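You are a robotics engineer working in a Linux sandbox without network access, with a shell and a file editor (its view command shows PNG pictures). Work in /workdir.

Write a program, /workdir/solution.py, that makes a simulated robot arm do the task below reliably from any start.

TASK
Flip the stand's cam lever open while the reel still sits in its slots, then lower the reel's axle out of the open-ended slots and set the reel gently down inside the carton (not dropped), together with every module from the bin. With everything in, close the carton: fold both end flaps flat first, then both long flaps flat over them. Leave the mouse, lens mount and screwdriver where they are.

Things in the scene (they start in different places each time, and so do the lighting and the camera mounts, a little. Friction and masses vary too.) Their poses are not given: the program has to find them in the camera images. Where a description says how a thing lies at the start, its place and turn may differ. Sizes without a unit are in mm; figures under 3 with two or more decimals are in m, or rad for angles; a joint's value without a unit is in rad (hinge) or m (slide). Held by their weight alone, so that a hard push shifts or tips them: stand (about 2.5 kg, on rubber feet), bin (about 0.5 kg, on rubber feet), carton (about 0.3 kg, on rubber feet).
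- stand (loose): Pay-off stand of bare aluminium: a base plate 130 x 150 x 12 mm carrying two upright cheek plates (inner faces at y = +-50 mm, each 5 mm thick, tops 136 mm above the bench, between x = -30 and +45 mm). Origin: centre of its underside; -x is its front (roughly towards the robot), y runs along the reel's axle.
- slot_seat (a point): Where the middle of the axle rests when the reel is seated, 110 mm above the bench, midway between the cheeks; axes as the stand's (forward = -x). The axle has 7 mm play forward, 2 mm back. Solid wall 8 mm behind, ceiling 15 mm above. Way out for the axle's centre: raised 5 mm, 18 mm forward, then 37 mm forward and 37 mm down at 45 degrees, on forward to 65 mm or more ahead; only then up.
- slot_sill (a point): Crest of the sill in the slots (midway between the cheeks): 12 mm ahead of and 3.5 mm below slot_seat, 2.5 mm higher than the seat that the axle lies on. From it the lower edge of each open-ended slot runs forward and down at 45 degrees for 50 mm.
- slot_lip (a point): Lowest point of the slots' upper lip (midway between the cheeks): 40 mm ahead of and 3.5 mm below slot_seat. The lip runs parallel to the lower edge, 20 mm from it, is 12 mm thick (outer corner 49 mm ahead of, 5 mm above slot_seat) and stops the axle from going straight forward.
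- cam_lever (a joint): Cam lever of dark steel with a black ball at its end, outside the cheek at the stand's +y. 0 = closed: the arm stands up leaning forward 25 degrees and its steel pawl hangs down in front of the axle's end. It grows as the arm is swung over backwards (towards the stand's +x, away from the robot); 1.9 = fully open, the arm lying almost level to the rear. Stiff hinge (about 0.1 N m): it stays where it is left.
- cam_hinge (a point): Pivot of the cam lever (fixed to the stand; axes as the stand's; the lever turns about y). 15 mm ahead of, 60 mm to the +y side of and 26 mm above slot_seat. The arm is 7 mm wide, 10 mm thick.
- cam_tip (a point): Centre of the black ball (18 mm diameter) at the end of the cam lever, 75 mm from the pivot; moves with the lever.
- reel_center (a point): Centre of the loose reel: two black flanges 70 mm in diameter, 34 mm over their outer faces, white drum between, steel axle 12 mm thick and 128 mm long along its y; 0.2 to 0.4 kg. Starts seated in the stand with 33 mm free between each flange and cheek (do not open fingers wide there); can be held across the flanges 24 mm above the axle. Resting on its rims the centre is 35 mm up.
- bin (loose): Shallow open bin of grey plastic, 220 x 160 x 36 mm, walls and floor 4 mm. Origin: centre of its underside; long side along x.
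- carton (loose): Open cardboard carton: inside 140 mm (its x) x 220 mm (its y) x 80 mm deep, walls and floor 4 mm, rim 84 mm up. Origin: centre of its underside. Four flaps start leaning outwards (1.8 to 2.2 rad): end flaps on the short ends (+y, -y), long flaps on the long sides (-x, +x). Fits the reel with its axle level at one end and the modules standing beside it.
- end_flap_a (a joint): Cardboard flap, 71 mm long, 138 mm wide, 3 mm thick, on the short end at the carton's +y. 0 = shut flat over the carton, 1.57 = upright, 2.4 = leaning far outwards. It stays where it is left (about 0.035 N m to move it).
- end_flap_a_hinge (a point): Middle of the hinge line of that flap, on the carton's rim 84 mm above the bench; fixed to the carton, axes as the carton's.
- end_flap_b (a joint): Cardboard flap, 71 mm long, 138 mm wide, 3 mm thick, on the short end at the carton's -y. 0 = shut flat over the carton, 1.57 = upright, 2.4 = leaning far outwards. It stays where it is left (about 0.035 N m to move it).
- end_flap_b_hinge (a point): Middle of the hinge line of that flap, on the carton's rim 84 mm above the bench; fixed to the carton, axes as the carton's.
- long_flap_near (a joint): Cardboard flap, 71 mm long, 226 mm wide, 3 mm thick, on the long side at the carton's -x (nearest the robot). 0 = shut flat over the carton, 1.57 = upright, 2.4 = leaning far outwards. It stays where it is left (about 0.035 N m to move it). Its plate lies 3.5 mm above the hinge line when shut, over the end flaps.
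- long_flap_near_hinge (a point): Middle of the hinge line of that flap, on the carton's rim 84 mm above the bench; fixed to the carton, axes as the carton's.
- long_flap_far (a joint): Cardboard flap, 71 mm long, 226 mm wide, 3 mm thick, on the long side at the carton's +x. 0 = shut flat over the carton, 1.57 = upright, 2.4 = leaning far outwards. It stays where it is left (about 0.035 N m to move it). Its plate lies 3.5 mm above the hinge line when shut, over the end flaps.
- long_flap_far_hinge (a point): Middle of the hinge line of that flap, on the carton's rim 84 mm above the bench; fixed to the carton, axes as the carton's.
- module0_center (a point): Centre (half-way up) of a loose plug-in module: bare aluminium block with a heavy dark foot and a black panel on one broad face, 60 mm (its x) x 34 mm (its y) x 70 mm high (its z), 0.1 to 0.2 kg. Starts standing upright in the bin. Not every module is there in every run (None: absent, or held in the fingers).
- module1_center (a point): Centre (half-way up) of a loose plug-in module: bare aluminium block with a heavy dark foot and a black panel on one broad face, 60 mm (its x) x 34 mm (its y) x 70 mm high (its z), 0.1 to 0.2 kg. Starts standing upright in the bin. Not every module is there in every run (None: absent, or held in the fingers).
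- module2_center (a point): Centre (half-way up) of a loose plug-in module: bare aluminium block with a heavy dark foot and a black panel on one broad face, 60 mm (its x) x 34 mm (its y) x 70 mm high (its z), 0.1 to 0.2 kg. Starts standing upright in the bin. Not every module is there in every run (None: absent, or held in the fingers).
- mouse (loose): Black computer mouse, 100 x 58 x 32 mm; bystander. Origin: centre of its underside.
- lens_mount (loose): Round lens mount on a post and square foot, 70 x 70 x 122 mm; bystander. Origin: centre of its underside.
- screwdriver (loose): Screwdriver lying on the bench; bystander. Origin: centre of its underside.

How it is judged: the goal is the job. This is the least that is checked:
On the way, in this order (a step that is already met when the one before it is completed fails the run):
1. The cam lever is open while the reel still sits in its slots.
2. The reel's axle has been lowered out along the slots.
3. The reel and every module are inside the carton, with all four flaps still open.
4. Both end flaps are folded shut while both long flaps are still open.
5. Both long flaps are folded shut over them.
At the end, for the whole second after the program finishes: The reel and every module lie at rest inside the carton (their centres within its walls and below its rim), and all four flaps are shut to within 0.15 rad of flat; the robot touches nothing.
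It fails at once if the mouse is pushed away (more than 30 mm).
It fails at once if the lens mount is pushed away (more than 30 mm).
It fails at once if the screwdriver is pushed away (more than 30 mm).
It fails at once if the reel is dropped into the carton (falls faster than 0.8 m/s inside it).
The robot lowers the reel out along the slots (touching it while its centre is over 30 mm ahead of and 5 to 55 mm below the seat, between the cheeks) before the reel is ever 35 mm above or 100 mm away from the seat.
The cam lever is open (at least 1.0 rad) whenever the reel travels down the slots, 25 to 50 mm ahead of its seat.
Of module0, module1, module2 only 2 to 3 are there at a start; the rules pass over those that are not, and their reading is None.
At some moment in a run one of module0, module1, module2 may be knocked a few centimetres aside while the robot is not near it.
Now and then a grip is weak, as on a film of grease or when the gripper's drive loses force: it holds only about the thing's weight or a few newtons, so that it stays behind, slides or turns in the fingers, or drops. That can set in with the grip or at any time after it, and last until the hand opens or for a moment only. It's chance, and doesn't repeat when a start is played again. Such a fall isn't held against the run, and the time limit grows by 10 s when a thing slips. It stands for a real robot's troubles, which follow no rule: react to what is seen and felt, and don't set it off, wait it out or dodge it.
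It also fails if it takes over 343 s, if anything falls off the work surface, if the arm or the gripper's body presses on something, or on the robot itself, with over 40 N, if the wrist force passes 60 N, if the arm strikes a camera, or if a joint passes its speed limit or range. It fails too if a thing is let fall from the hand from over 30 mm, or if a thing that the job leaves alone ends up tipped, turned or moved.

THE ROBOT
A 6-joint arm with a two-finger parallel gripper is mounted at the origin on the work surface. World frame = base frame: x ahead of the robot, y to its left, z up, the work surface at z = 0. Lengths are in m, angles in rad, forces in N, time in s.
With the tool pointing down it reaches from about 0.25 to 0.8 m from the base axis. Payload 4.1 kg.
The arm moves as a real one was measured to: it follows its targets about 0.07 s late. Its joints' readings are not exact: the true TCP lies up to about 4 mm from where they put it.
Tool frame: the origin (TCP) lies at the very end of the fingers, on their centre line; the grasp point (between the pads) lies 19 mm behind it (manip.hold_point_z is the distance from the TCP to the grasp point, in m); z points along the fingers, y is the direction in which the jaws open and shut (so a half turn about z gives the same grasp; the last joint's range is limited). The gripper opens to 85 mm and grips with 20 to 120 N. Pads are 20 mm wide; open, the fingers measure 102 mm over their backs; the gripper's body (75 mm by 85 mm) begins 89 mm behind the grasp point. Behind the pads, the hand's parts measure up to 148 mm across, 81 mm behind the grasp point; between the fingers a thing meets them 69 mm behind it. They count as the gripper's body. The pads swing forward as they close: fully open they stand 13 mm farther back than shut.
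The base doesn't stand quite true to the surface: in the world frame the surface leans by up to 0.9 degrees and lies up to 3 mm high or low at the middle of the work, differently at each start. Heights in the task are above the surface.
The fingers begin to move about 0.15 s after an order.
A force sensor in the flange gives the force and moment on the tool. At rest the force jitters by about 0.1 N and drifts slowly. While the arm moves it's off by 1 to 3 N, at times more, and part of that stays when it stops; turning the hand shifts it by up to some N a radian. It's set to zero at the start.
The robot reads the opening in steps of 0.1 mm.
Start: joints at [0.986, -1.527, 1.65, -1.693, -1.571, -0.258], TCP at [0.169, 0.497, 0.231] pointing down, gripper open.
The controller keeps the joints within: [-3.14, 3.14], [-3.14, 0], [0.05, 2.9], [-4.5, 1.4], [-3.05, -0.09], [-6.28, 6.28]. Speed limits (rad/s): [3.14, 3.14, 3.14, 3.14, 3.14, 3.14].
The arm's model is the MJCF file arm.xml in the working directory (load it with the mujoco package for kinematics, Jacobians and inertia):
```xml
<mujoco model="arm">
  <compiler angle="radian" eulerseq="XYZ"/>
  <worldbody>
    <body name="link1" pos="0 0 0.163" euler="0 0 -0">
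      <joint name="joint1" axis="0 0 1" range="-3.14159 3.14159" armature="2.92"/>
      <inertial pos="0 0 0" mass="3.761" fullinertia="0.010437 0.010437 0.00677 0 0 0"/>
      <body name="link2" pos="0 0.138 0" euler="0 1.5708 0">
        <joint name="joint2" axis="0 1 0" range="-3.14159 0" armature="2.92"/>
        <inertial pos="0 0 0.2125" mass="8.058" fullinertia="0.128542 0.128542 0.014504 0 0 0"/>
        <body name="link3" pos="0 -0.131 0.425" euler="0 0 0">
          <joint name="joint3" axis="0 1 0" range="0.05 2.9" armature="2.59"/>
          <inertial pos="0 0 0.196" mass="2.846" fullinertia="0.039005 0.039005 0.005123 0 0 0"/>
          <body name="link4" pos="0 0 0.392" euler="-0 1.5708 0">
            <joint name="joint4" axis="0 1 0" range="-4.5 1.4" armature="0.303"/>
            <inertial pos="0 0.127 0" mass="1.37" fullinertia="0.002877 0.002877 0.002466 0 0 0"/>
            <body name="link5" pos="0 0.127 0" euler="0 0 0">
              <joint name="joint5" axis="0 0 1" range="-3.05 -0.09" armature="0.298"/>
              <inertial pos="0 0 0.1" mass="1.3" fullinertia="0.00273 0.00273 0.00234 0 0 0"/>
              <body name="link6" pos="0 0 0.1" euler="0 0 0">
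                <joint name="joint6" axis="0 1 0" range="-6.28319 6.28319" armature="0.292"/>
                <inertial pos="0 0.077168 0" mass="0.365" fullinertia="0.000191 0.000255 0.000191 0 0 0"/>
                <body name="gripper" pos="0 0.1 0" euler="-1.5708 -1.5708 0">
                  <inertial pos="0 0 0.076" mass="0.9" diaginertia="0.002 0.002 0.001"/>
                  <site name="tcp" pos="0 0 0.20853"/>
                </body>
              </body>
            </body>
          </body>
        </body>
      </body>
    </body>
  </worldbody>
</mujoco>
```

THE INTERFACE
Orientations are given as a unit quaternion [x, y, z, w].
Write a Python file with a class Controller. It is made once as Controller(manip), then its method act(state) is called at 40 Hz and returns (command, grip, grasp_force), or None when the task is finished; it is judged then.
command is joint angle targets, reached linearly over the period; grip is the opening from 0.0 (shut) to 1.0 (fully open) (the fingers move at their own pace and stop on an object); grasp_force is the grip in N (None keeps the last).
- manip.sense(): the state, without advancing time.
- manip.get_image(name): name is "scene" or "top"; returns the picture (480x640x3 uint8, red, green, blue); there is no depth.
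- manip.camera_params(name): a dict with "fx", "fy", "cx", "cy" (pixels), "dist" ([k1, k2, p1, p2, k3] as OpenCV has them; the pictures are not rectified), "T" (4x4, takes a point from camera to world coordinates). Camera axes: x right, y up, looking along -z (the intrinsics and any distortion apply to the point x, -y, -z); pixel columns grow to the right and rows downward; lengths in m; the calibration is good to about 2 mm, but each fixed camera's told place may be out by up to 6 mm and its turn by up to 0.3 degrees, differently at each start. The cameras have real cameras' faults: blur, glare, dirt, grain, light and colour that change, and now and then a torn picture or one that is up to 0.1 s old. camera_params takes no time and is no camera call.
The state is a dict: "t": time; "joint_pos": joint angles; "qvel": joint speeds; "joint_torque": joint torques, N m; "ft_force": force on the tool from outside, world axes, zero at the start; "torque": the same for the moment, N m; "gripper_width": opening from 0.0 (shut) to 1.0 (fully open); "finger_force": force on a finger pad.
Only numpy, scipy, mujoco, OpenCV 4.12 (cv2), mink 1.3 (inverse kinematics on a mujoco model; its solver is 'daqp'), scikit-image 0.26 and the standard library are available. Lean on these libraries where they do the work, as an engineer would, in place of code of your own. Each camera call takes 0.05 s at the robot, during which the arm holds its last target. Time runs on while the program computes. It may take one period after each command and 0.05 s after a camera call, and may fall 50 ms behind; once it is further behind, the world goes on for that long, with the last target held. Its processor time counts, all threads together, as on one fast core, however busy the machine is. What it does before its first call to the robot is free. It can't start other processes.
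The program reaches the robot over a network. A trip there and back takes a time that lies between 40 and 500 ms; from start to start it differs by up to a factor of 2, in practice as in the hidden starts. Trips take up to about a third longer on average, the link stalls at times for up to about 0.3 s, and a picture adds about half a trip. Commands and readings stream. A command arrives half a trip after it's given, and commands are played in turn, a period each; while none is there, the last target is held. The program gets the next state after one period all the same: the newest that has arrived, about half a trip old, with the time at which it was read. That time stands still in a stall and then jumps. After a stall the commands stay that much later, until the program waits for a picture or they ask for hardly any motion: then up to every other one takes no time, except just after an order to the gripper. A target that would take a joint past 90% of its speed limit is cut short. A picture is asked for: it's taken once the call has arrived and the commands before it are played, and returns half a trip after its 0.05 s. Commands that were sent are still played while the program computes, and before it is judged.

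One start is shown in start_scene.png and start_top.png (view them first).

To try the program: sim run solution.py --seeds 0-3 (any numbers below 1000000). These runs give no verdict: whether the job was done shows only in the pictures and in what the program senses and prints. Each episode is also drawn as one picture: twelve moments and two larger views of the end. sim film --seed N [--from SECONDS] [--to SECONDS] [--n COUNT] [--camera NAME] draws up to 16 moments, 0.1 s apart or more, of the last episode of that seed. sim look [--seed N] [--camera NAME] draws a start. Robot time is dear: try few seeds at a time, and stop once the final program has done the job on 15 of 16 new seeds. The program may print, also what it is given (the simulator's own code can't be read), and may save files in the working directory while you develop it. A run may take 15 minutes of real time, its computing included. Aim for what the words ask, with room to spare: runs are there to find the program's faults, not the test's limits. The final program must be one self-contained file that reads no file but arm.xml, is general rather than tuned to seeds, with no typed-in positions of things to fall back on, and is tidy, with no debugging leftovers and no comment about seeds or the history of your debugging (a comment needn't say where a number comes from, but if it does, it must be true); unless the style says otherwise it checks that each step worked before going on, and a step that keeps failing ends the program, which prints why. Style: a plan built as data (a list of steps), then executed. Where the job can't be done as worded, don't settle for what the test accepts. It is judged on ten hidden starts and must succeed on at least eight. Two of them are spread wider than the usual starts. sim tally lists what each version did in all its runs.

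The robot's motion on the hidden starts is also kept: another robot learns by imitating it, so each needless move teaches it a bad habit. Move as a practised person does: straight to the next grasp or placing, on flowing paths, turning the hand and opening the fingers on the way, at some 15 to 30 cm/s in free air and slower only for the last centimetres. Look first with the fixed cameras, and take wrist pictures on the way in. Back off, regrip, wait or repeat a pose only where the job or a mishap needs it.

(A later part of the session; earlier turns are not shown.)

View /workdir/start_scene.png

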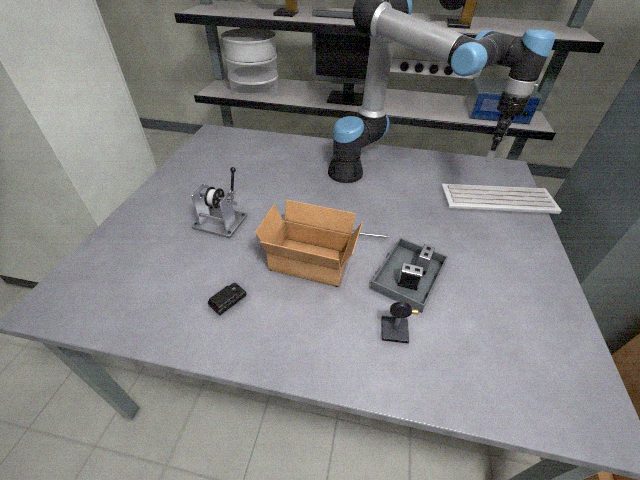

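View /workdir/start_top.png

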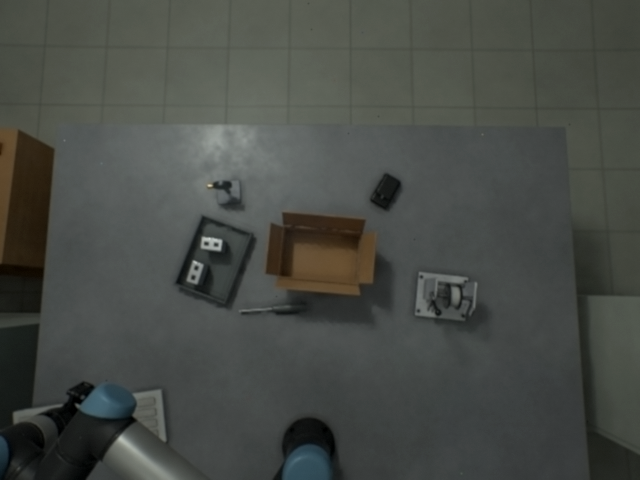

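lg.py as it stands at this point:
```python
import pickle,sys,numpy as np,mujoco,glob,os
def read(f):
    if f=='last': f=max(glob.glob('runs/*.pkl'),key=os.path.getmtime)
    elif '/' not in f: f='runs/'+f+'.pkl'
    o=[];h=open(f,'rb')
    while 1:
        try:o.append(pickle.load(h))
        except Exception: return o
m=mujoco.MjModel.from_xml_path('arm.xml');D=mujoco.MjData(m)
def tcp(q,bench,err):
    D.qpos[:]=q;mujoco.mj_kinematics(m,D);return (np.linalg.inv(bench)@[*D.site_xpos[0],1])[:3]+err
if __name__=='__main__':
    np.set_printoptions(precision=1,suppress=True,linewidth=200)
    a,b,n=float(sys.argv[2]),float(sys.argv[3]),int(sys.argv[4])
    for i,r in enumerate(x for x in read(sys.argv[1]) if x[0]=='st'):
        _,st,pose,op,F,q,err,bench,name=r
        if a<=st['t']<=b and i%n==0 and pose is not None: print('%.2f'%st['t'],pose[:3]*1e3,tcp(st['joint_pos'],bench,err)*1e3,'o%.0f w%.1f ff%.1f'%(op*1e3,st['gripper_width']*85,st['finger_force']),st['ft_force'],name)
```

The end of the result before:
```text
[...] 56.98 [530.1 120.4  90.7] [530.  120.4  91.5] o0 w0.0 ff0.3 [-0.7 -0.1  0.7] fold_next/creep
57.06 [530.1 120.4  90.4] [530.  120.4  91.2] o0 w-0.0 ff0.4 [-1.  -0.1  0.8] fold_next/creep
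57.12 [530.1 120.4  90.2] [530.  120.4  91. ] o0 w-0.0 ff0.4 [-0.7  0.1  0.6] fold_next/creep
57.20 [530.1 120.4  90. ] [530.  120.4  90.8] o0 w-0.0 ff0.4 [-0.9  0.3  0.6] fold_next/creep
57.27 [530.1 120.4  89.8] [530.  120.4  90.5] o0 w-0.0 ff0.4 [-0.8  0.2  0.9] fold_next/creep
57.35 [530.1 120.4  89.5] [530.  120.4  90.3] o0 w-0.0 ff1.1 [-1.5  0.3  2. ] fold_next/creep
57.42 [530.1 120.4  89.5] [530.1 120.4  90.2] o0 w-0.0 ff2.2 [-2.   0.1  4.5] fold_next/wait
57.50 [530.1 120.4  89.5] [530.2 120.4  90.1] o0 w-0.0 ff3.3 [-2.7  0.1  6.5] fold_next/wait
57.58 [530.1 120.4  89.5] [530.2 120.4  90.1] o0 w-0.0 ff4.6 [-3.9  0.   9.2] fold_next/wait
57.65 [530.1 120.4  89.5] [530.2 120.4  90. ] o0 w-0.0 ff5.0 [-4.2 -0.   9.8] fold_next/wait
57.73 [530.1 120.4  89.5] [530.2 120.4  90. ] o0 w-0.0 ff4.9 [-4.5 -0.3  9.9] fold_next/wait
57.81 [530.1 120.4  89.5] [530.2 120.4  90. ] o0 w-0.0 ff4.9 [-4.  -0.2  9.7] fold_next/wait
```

View /workdir/pics/film_29_3.png

```bash
cd /workdir; python lg.py last 21.3 33 5 | cut -c1-130; sim film --seed 3 --from 34 --to 42 --n 12 --camera top
```

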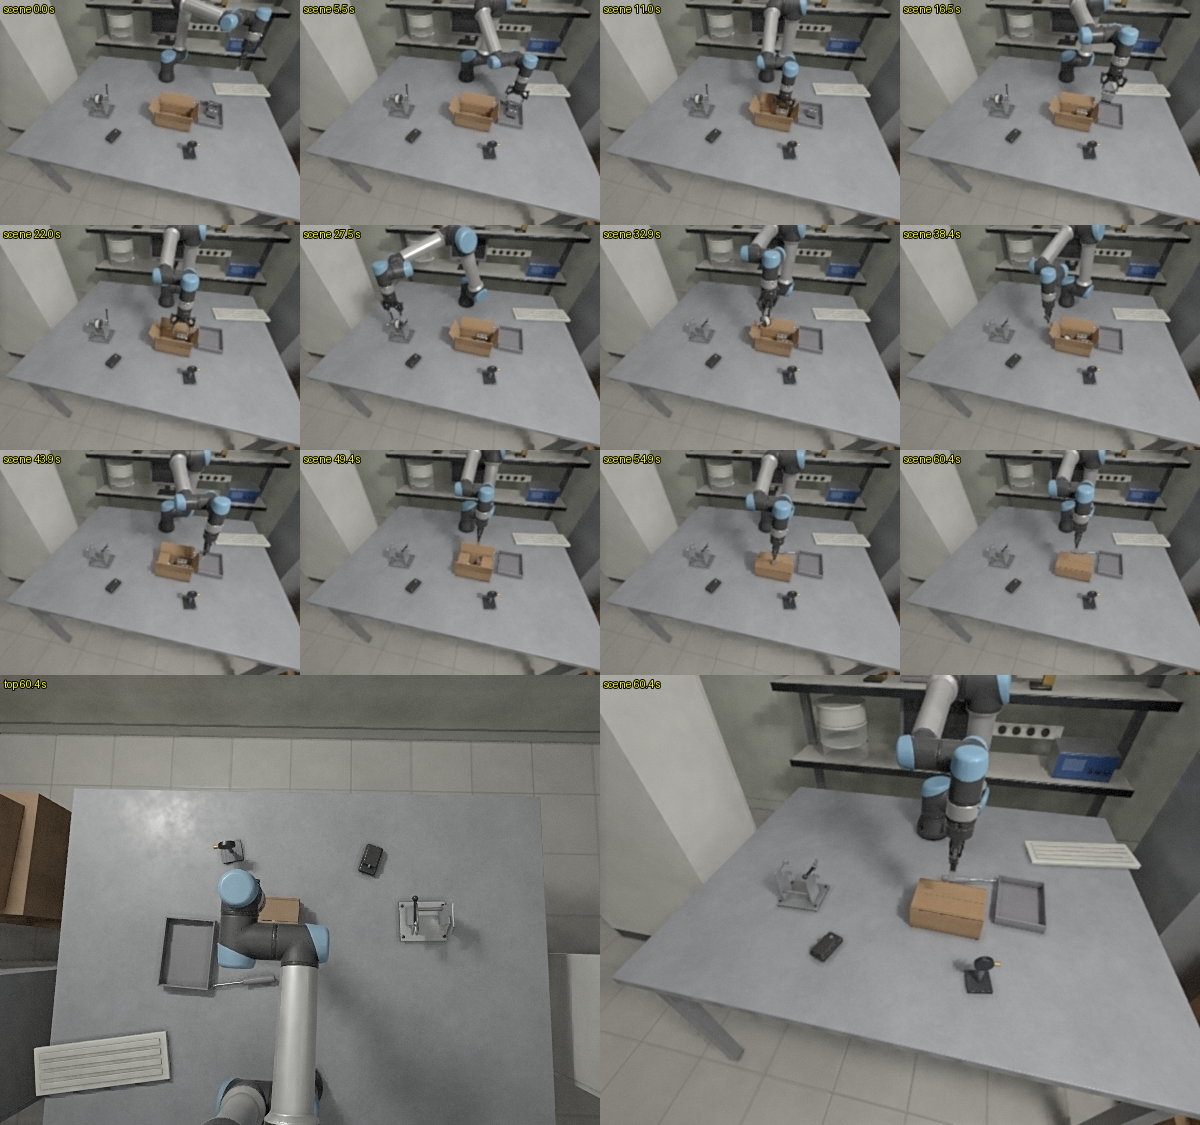

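```text
21.40 [540.9 164.   58.3] [540.9 163.9  44.2] o72 w72.0 ff0.0 [ 0.1 -2.1  0.1] open_lever/follow
21.54 [540.9 164.   84.9] [540.7 163.9  46.2] o72 w72.0 ff0.0 [-0.7 -1.5 -1.6] open_lever/follow
21.64 [540.3 161.  118.5] [540.6 163.9  55.5] o72 w72.0 ff0.0 [ 0.2 -1.4 -1.7] open_lever/follow
21.77 [537.2 145.3 141.9] [540.7 163.9  79.9] o4 w72.0 ff0.0 [ 0.9 -1.3 -1. ] open_lever/follow
21.92 [531.2 115.5 153.7] [540.4 160.3 119.5] o4 w72.0 ff0.0 [0.1 0.  0.4] open_lever/follow
22.04 [524.4  81.9 160.5] [537.1 143.9 142.6] o4 w72.0 ff0.0 [ 0.9  0.1 -0.5] open_lever/follow
22.16 [517.6  48.2 167.3] [531.5 116.3 153.6] o4 w61.2 ff0.0 [ 0.5 -1.6 -1.8] open_lever/follow
22.28 [510.8  14.6 174. ] [524.6  82.6 160.4] o4 w42.5 ff0.0 [-0.5 -0.7  0.3] open_lever/follow
22.40 [504.  -19.1 180.8] [518.2  51.1 166.7] o4 w25.1 ff0.0 [-1.  -0.8 -1. ] open_lever/follow
22.52 [497.2 -52.7 187.6] [511.5  17.5 173.5] o4 w6.4 ff0.0 [ 1.1 -2.2  0.7] open_lever/follow
22.67 [490.4 -86.4 194.3] [503.7 -20.6 181.1] o4 w4.0 ff0.0 [ 0.4 -1.5  1. ] open_lever/follow
22.78 [ 483.6 -120.   201.1] [497.4 -52.  187.4] o4 w4.0 ff0.0 [ 1.  -1.  -0.3] open_lever/follow
22.92 [ 476.8 -153.7  207.9] [490.1 -87.9 194.7] o4 w4.0 ff0.0 [ 0.1 -0.5  0.7] open_lever/follow
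23.03 [ 470.  -187.3  214.6] [ 483.8 -119.3  201. ] o4 w4.0 ff0.0 [ 1.3 -1.6  0. ] open_lever/follow
23.16 [ 463.2 -221.   221.4] [ 477.  -153.   207.8] o4 w4.0 ff0.0 [ 1.  -1.9 -0.5] open_lever/follow
23.28 [ 456.4 -254.6  228.2] [ 470.2 -186.6  214.5] o4 w4.0 ff0.0 [ 1.  -1.3 -0.3] open_lever/follow
23.39 [ 449.5 -288.4  233.9] [ 464.3 -215.8  220.4] o4 w4.0 ff0.0 [ 1.2 -1.3  0.3] open_lever/follow
23.53 [ 443.6 -317.8  234.9] [ 456.6 -253.9  228. ] o4 w4.0 ff0.0 [ 0.9 -1.5 -0.3] open_lever/follow
23.66 [ 440.6 -332.9  226.3] [ 449.8 -287.7  233.8] o4 w4.0 ff0.0 [ 0.9 -1.6  0.8] open_lever/follow
23.77 [ 440.  -335.8  209.4] [ 444.2 -315.5  234.9] o4 w4.0 ff0.0 [ 0.6 -2.7  0.7] open_lever/follow
23.91 [ 440.9 -335.7  193.7] [ 440.7 -332.7  226.4] o4 w4.0 ff0.0 [ 0.6 -1.7  0.9] open_lever/follow
24.04 [ 449.8 -335.5  189.6] [ 439.9 -335.9  208.6] o4 w4.0 ff0.0 [ 1.5 -1.   0. ] open_lever/follow
24.16 [ 461.  -335.2  190.2] [ 441.  -335.6  194.1] o4 w4.0 ff0.0 [-0.8 -2.2 -1.8] open_lever/follow
24.28 [ 472.3 -334.8  190.8] [ 449.4 -335.4  189.5] o4 w4.0 ff0.0 [ 0.5 -1.3 -0.7] open_lever/follow
24.42 [ 483.5 -334.5  191.5] [ 461.3 -335.3  190.3] o4 w4.0 ff1.8 [-3.9 -1.5  3. ] open_lever/follow
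24.53 [ 494.7 -334.2  191.9] [ 471.8 -335.1  191.1] o4 w4.0 ff1.3 [-2.4 -1.7  2.7] open_lever/follow
24.66 [ 505.9 -333.9  190.9] [ 483.1 -334.7  191.7] o4 w4.0 ff1.0 [-2.2 -1.6  2.1] open_lever/follow
24.79 [ 516.7 -333.6  187.8] [ 495.1 -334.3  192. ] o4 w4.0 ff0.9 [-2.1 -1.2  0.8] open_lever/follow
24.91 [ 526.6 -333.3  182.6] [ 505.4 -333.9  190.8] o4 w4.0 ff1.1 [-2.5 -1.5 -1.6] open_lever/follow
25.04 [ 535.3 -333.   175.6] [ 516.8 -333.6  187.4] o4 w4.0 ff1.1 [-2.4 -0.3 -0.3] open_lever/follow
25.17 [ 542.4 -332.8  166.9] [ 526.7 -333.3  182.2] o4 w4.0 ff1.0 [-2.2 -1.  -0.4] open_lever/follow
25.28 [ 547.6 -332.7  157.3] [ 534.9 -333.1  175.6] o4 w4.0 ff1.0 [-1.7 -0.9  0.1] open_lever/follow
25.40 [ 549.2 -332.6  155.9] [ 541.6 -332.9  167.6] o4 w4.0 ff1.0 [-2.2 -0.8  1. ] open_lever/follow
25.53 [ 549.  -333.1  168. ] [ 547.1 -332.7  157.7] o4 w4.0 ff0.9 [-1.5 -1.7  0.1] open_lever/follow
25.66 [ 545.3 -341.7  174.9] [ 548.9 -332.5  155.8] o58 w4.0 ff0.0 [ 0.8 -1.3 -1.1] open_lever/follow
25.78 [ 538.4 -357.4  174.1] [ 548.9 -333.2  167.3] o58 w4.0 ff0.0 [ 0.7 -0.6  0.6] open_lever/follow
25.91 [ 531.4 -373.5  173.2] [ 545.6 -341.6  175. ] o58 w4.5 ff0.0 [ 1.  -1.2  1. ] open_lever/follow
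26.03 [ 524.9 -388.3  172.3] [ 538.6 -357.   174.3] o58 w22.3 ff0.0 [ 0.1 -1.6 -0.5] open_lever/follow
26.16 [ 522.7 -393.3  172. ] [ 531.5 -373.1  173.2] o58 w41.0 ff0.0 [ 1.1 -1.3  0. ] open_lever/follow
26.28 [ 522.7 -393.4  172. ] [ 525.1 -387.7  172.3] o58 w57.6 ff0.0 [ 0.3 -1.9 -0.5] open_lever/look/wait
26.96 [ 522.  -392.4  167.2] [ 521.8 -392.1  170. ] o58 w58.0 ff0.0 [ 0.4 -1.5 -0.2] pack_reel/follow
27.07 [ 522.6 -393.3  156.4] [ 521.8 -392.1  170. ] o58 w58.0 ff0.0 [ 0.3 -1.5 -0.1] pack_reel/follow
27.21 [ 522.7 -393.4  147.5] [ 522.1 -392.6  166.6] o58 w58.0 ff0.0 [ 0.1 -1.3  0.4] pack_reel/follow
27.32 [ 522.7 -393.4  138.8] [ 522.6 -393.3  156.7] o58 w58.0 ff0.0 [-0.1 -1.3 -1. ] pack_reel/follow
27.46 [ 522.7 -393.4  130. ] [ 522.7 -393.4  147.1] o58 w58.0 ff0.0 [ 0.5 -1.4 -1. ] pack_reel/follow
27.57 [ 522.7 -393.4  123.5] [ 522.7 -393.4  139. ] o58 w58.0 ff0.0 [ 0.6 -2.  -1.2] pack_reel/follow
27.71 [ 522.7 -393.4  123. ] [ 522.7 -393.5  129.7] o0 w58.0 ff0.0 [ 0.6 -2.4  0. ] pack_reel/close_on/wait
27.83 [ 522.7 -393.4  123. ] [ 522.6 -393.3  123.4] o0 w58.0 ff0.0 [ 0.3 -1.9 -1. ] pack_reel/close_on/wait
27.94 [ 522.7 -393.4  123. ] [ 522.6 -393.4  122.9] o0 w58.0 ff0.0 [ 0.2 -2.  -0.3] pack_reel/close_on/wait
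28.08 [ 522.7 -393.4  123. ] [ 522.7 -393.4  123. ] o0 w46.0 ff0.0 [ 0.4 -2.  -0.3] pack_reel/close_on/wait
28.19 [ 522.7 -393.4  123.2] [ 522.8 -393.5  123.3] o0 w32.4 ff22.4 [ 0.6 -2.4  3.9] pack_reel/carry/follow
28.32 [ 521.8 -393.4  127.3] [ 522.8 -393.6  123.4] o0 w32.4 ff22.3 [ 0.7 -2.2  2.8] pack_reel/carry/follow
28.46 [ 516.  -393.6  128. ] [ 522.7 -393.5  123.6] o0 w32.4 ff21.9 [ 0.7 -1.9 -2.8] pack_reel/carry/follow
28.58 [ 509.7 -393.8  128. ] [ 521.3 -393.3  126.8] o0 w32.4 ff21.8 [ 1.2 -1.5 -3.9] pack_reel/carry/follow
28.69 [ 503.8 -394.   126.9] [ 516.5 -393.4  127.6] o0 w32.4 ff21.8 [ 0.2 -1.2 -3.7] pack_reel/carry/follow
28.82 [ 499.3 -394.1  122.6] [ 509.7 -393.6  127.6] o0 w32.4 ff21.8 [ 0.4 -0.9 -4.3] pack_reel/carry/follow
28.95 [ 494.9 -394.2  118.2] [ 503.9 -393.9  126.5] o0 w32.4 ff21.8 [ 0.5 -2.3 -3.4] pack_reel/carry/follow
29.08 [ 490.4 -394.3  113.8] [ 499.  -393.9  122.1] o0 w32.4 ff21.8 [ 0.6 -1.7 -3.7] pack_reel/carry/follow
29.20 [ 486.  -394.5  109.3] [ 494.8 -394.1  117.9] o0 w32.4 ff21.8 [ 0.2 -1.7 -4.3] pack_reel/carry/follow
29.32 [ 481.6 -394.6  104.9] [ 490.4 -394.2  113.5] o0 w32.4 ff21.8 [ 0.4 -1.6 -3.2] pack_reel/carry/follow
29.45 [ 477.2 -394.7  100.5] [ 486.  -394.3  109.1] o0 w32.4 ff21.8 [ 1.1 -1.2 -3.3] pack_reel/carry/follow
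29.57 [ 472.8 -394.9   96.1] [ 481.6 -394.4  104.6] o0 w32.4 ff21.8 [ 0.2 -0.9 -3.6] pack_reel/carry/follow
29.68 [ 468.2 -395.    91.9] [ 477.7 -394.5  100.8] o0 w32.4 ff21.8 [ 1.  -1.3 -3.8] pack_reel/carry/follow
29.83 [ 462.2 -395.2   91. ] [ 472.5 -394.7   95.6] o0 w32.4 ff21.8 [ 0.3 -1.5 -4.2] pack_reel/carry/follow
29.96 [ 455.9 -395.3   91. ] [ 468.1 -394.7   91.7] o0 w32.4 ff21.8 [ 0.4 -1.8 -3.7] pack_reel/carry/follow
30.08 [ 449.9 -395.5   92.3] [ 462.1 -394.9   90.6] o0 w32.4 ff21.8 [ 0.6 -1.1 -4.2] pack_reel/carry/follow
30.20 [ 446.7 -395.6  103.1] [ 456.3 -395.1   90.6] o0 w32.4 ff21.8 [ 0.3 -2.  -4. ] pack_reel/carry/follow
30.33 [ 446.7 -395.6  120.6] [ 449.9 -395.2   92.1] o0 w32.4 ff21.8 [ 0.1 -2.2 -5.3] pack_reel/carry/follow
30.45 [ 446.7 -395.6  138.1] [ 446.5 -395.2  101.2] o0 w32.4 ff21.7 [ 0.7 -2.3 -5.2] pack_reel/carry/follow
30.58 [ 446.7 -395.6  155.6] [ 446.6 -395.4  119.8] o0 w32.4 ff21.8 [ 0.7 -2.2 -3.9] pack_reel/carry/follow
30.71 [ 446.7 -395.6  177.2] [ 446.6 -395.4  137.3] o0 w32.4 ff21.8 [ 1.1 -1.7 -3.2] pack_reel/carry/follow
30.82 [ 446.9 -394.3  206.2] [ 446.6 -395.5  153.7] o0 w32.4 ff21.8 [ 0.4 -1.3 -3.1] pack_reel/carry/follow
30.96 [ 448.3 -382.9  222.6] [ 446.5 -395.3  176.4] o0 w32.4 ff21.8 [ 0.4 -1.  -4.9] pack_reel/carry/follow
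31.07 [ 451.5 -357.2  226.2] [ 446.8 -394.7  201.4] o0 w32.4 ff21.8 [ 0.9 -2.9 -2.5] pack_reel/carry/follow
31.21 [ 455.6 -323.9  226.2] [ 448.3 -383.1  221.9] o0 w32.4 ff21.8 [-0.1 -2.5 -2.5] pack_reel/carry/follow
31.32 [ 459.8 -290.5  226.2] [ 451.1 -359.9  225.8] o0 w32.4 ff21.8 [ 1.2 -3.7 -3.6] pack_reel/carry/follow
31.45 [ 463.9 -257.1  226.1] [ 455.2 -326.8  225.8] o0 w32.4 ff21.8 [ 1.2 -1.9 -3.8] pack_reel/carry/follow
31.57 [ 468.1 -223.7  225.9] [ 459.4 -293.3  225.9] o0 w32.4 ff21.8 [ 0.8 -2.3 -3.1] pack_reel/carry/follow
31.69 [ 472.2 -190.2  225.4] [ 463.2 -262.1  225.8] o0 w32.4 ff21.8 [ 0.3 -0.8 -3.3] pack_reel/carry/follow
31.83 [ 476.4 -156.8  225. ] [ 467.9 -224.2  225.6] o0 w32.4 ff21.8 [ 0.9 -0.9 -5.9] pack_reel/carry/follow
31.95 [ 480.5 -123.4  224.5] [ 471.8 -193.1  225.2] o0 w32.4 ff21.8 [ 0.8 -1.7 -3.6] pack_reel/carry/follow
32.07 [484.7 -90.  224.1] [ 475.7 -161.9  224.8] o0 w32.4 ff21.8 [ 0.6 -1.6 -3.9] pack_reel/carry/follow
32.21 [488.9 -56.6 223.6] [ 480.4 -124.   224.3] o0 w32.4 ff21.8 [-0.5 -1.2 -3.4] pack_reel/carry/follow
32.32 [493.  -23.1 223.2] [484.  -95.1 223.9] o0 w32.4 ff21.8 [ 1.5 -1.2 -4.2] pack_reel/carry/follow
32.46 [497.2  10.3 222.7] [488.7 -57.2 223.4] o0 w32.4 ff21.7 [-0.2 -1.4 -3.4] pack_reel/carry/follow
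32.58 [501.2  42.8 220.8] [492.6 -26.  222.9] o0 w32.4 ff21.7 [ 1.9 -2.  -4.3] pack_reel/carry/follow
32.71 [503.7  63.1 210. ] [497.    9.6 222.4] o0 w32.4 ff21.7 [ 1.9 -0.2 -3. ] pack_reel/carry/follow
32.83 [504.7  71.1 194.8] [501.1  41.8 220.4] o0 w32.4 ff21.7 [-0.4  1.4 -2.1] pack_reel/carry/follow
32.95 [505.   73.4 177.5] [503.5  61.7 210.9] o0 w32.4 ff21.7 [ 0.4 -0.5 -3. ] pack_reel/carry/follow
picture: /workdir/pics/part_0_3.png
```

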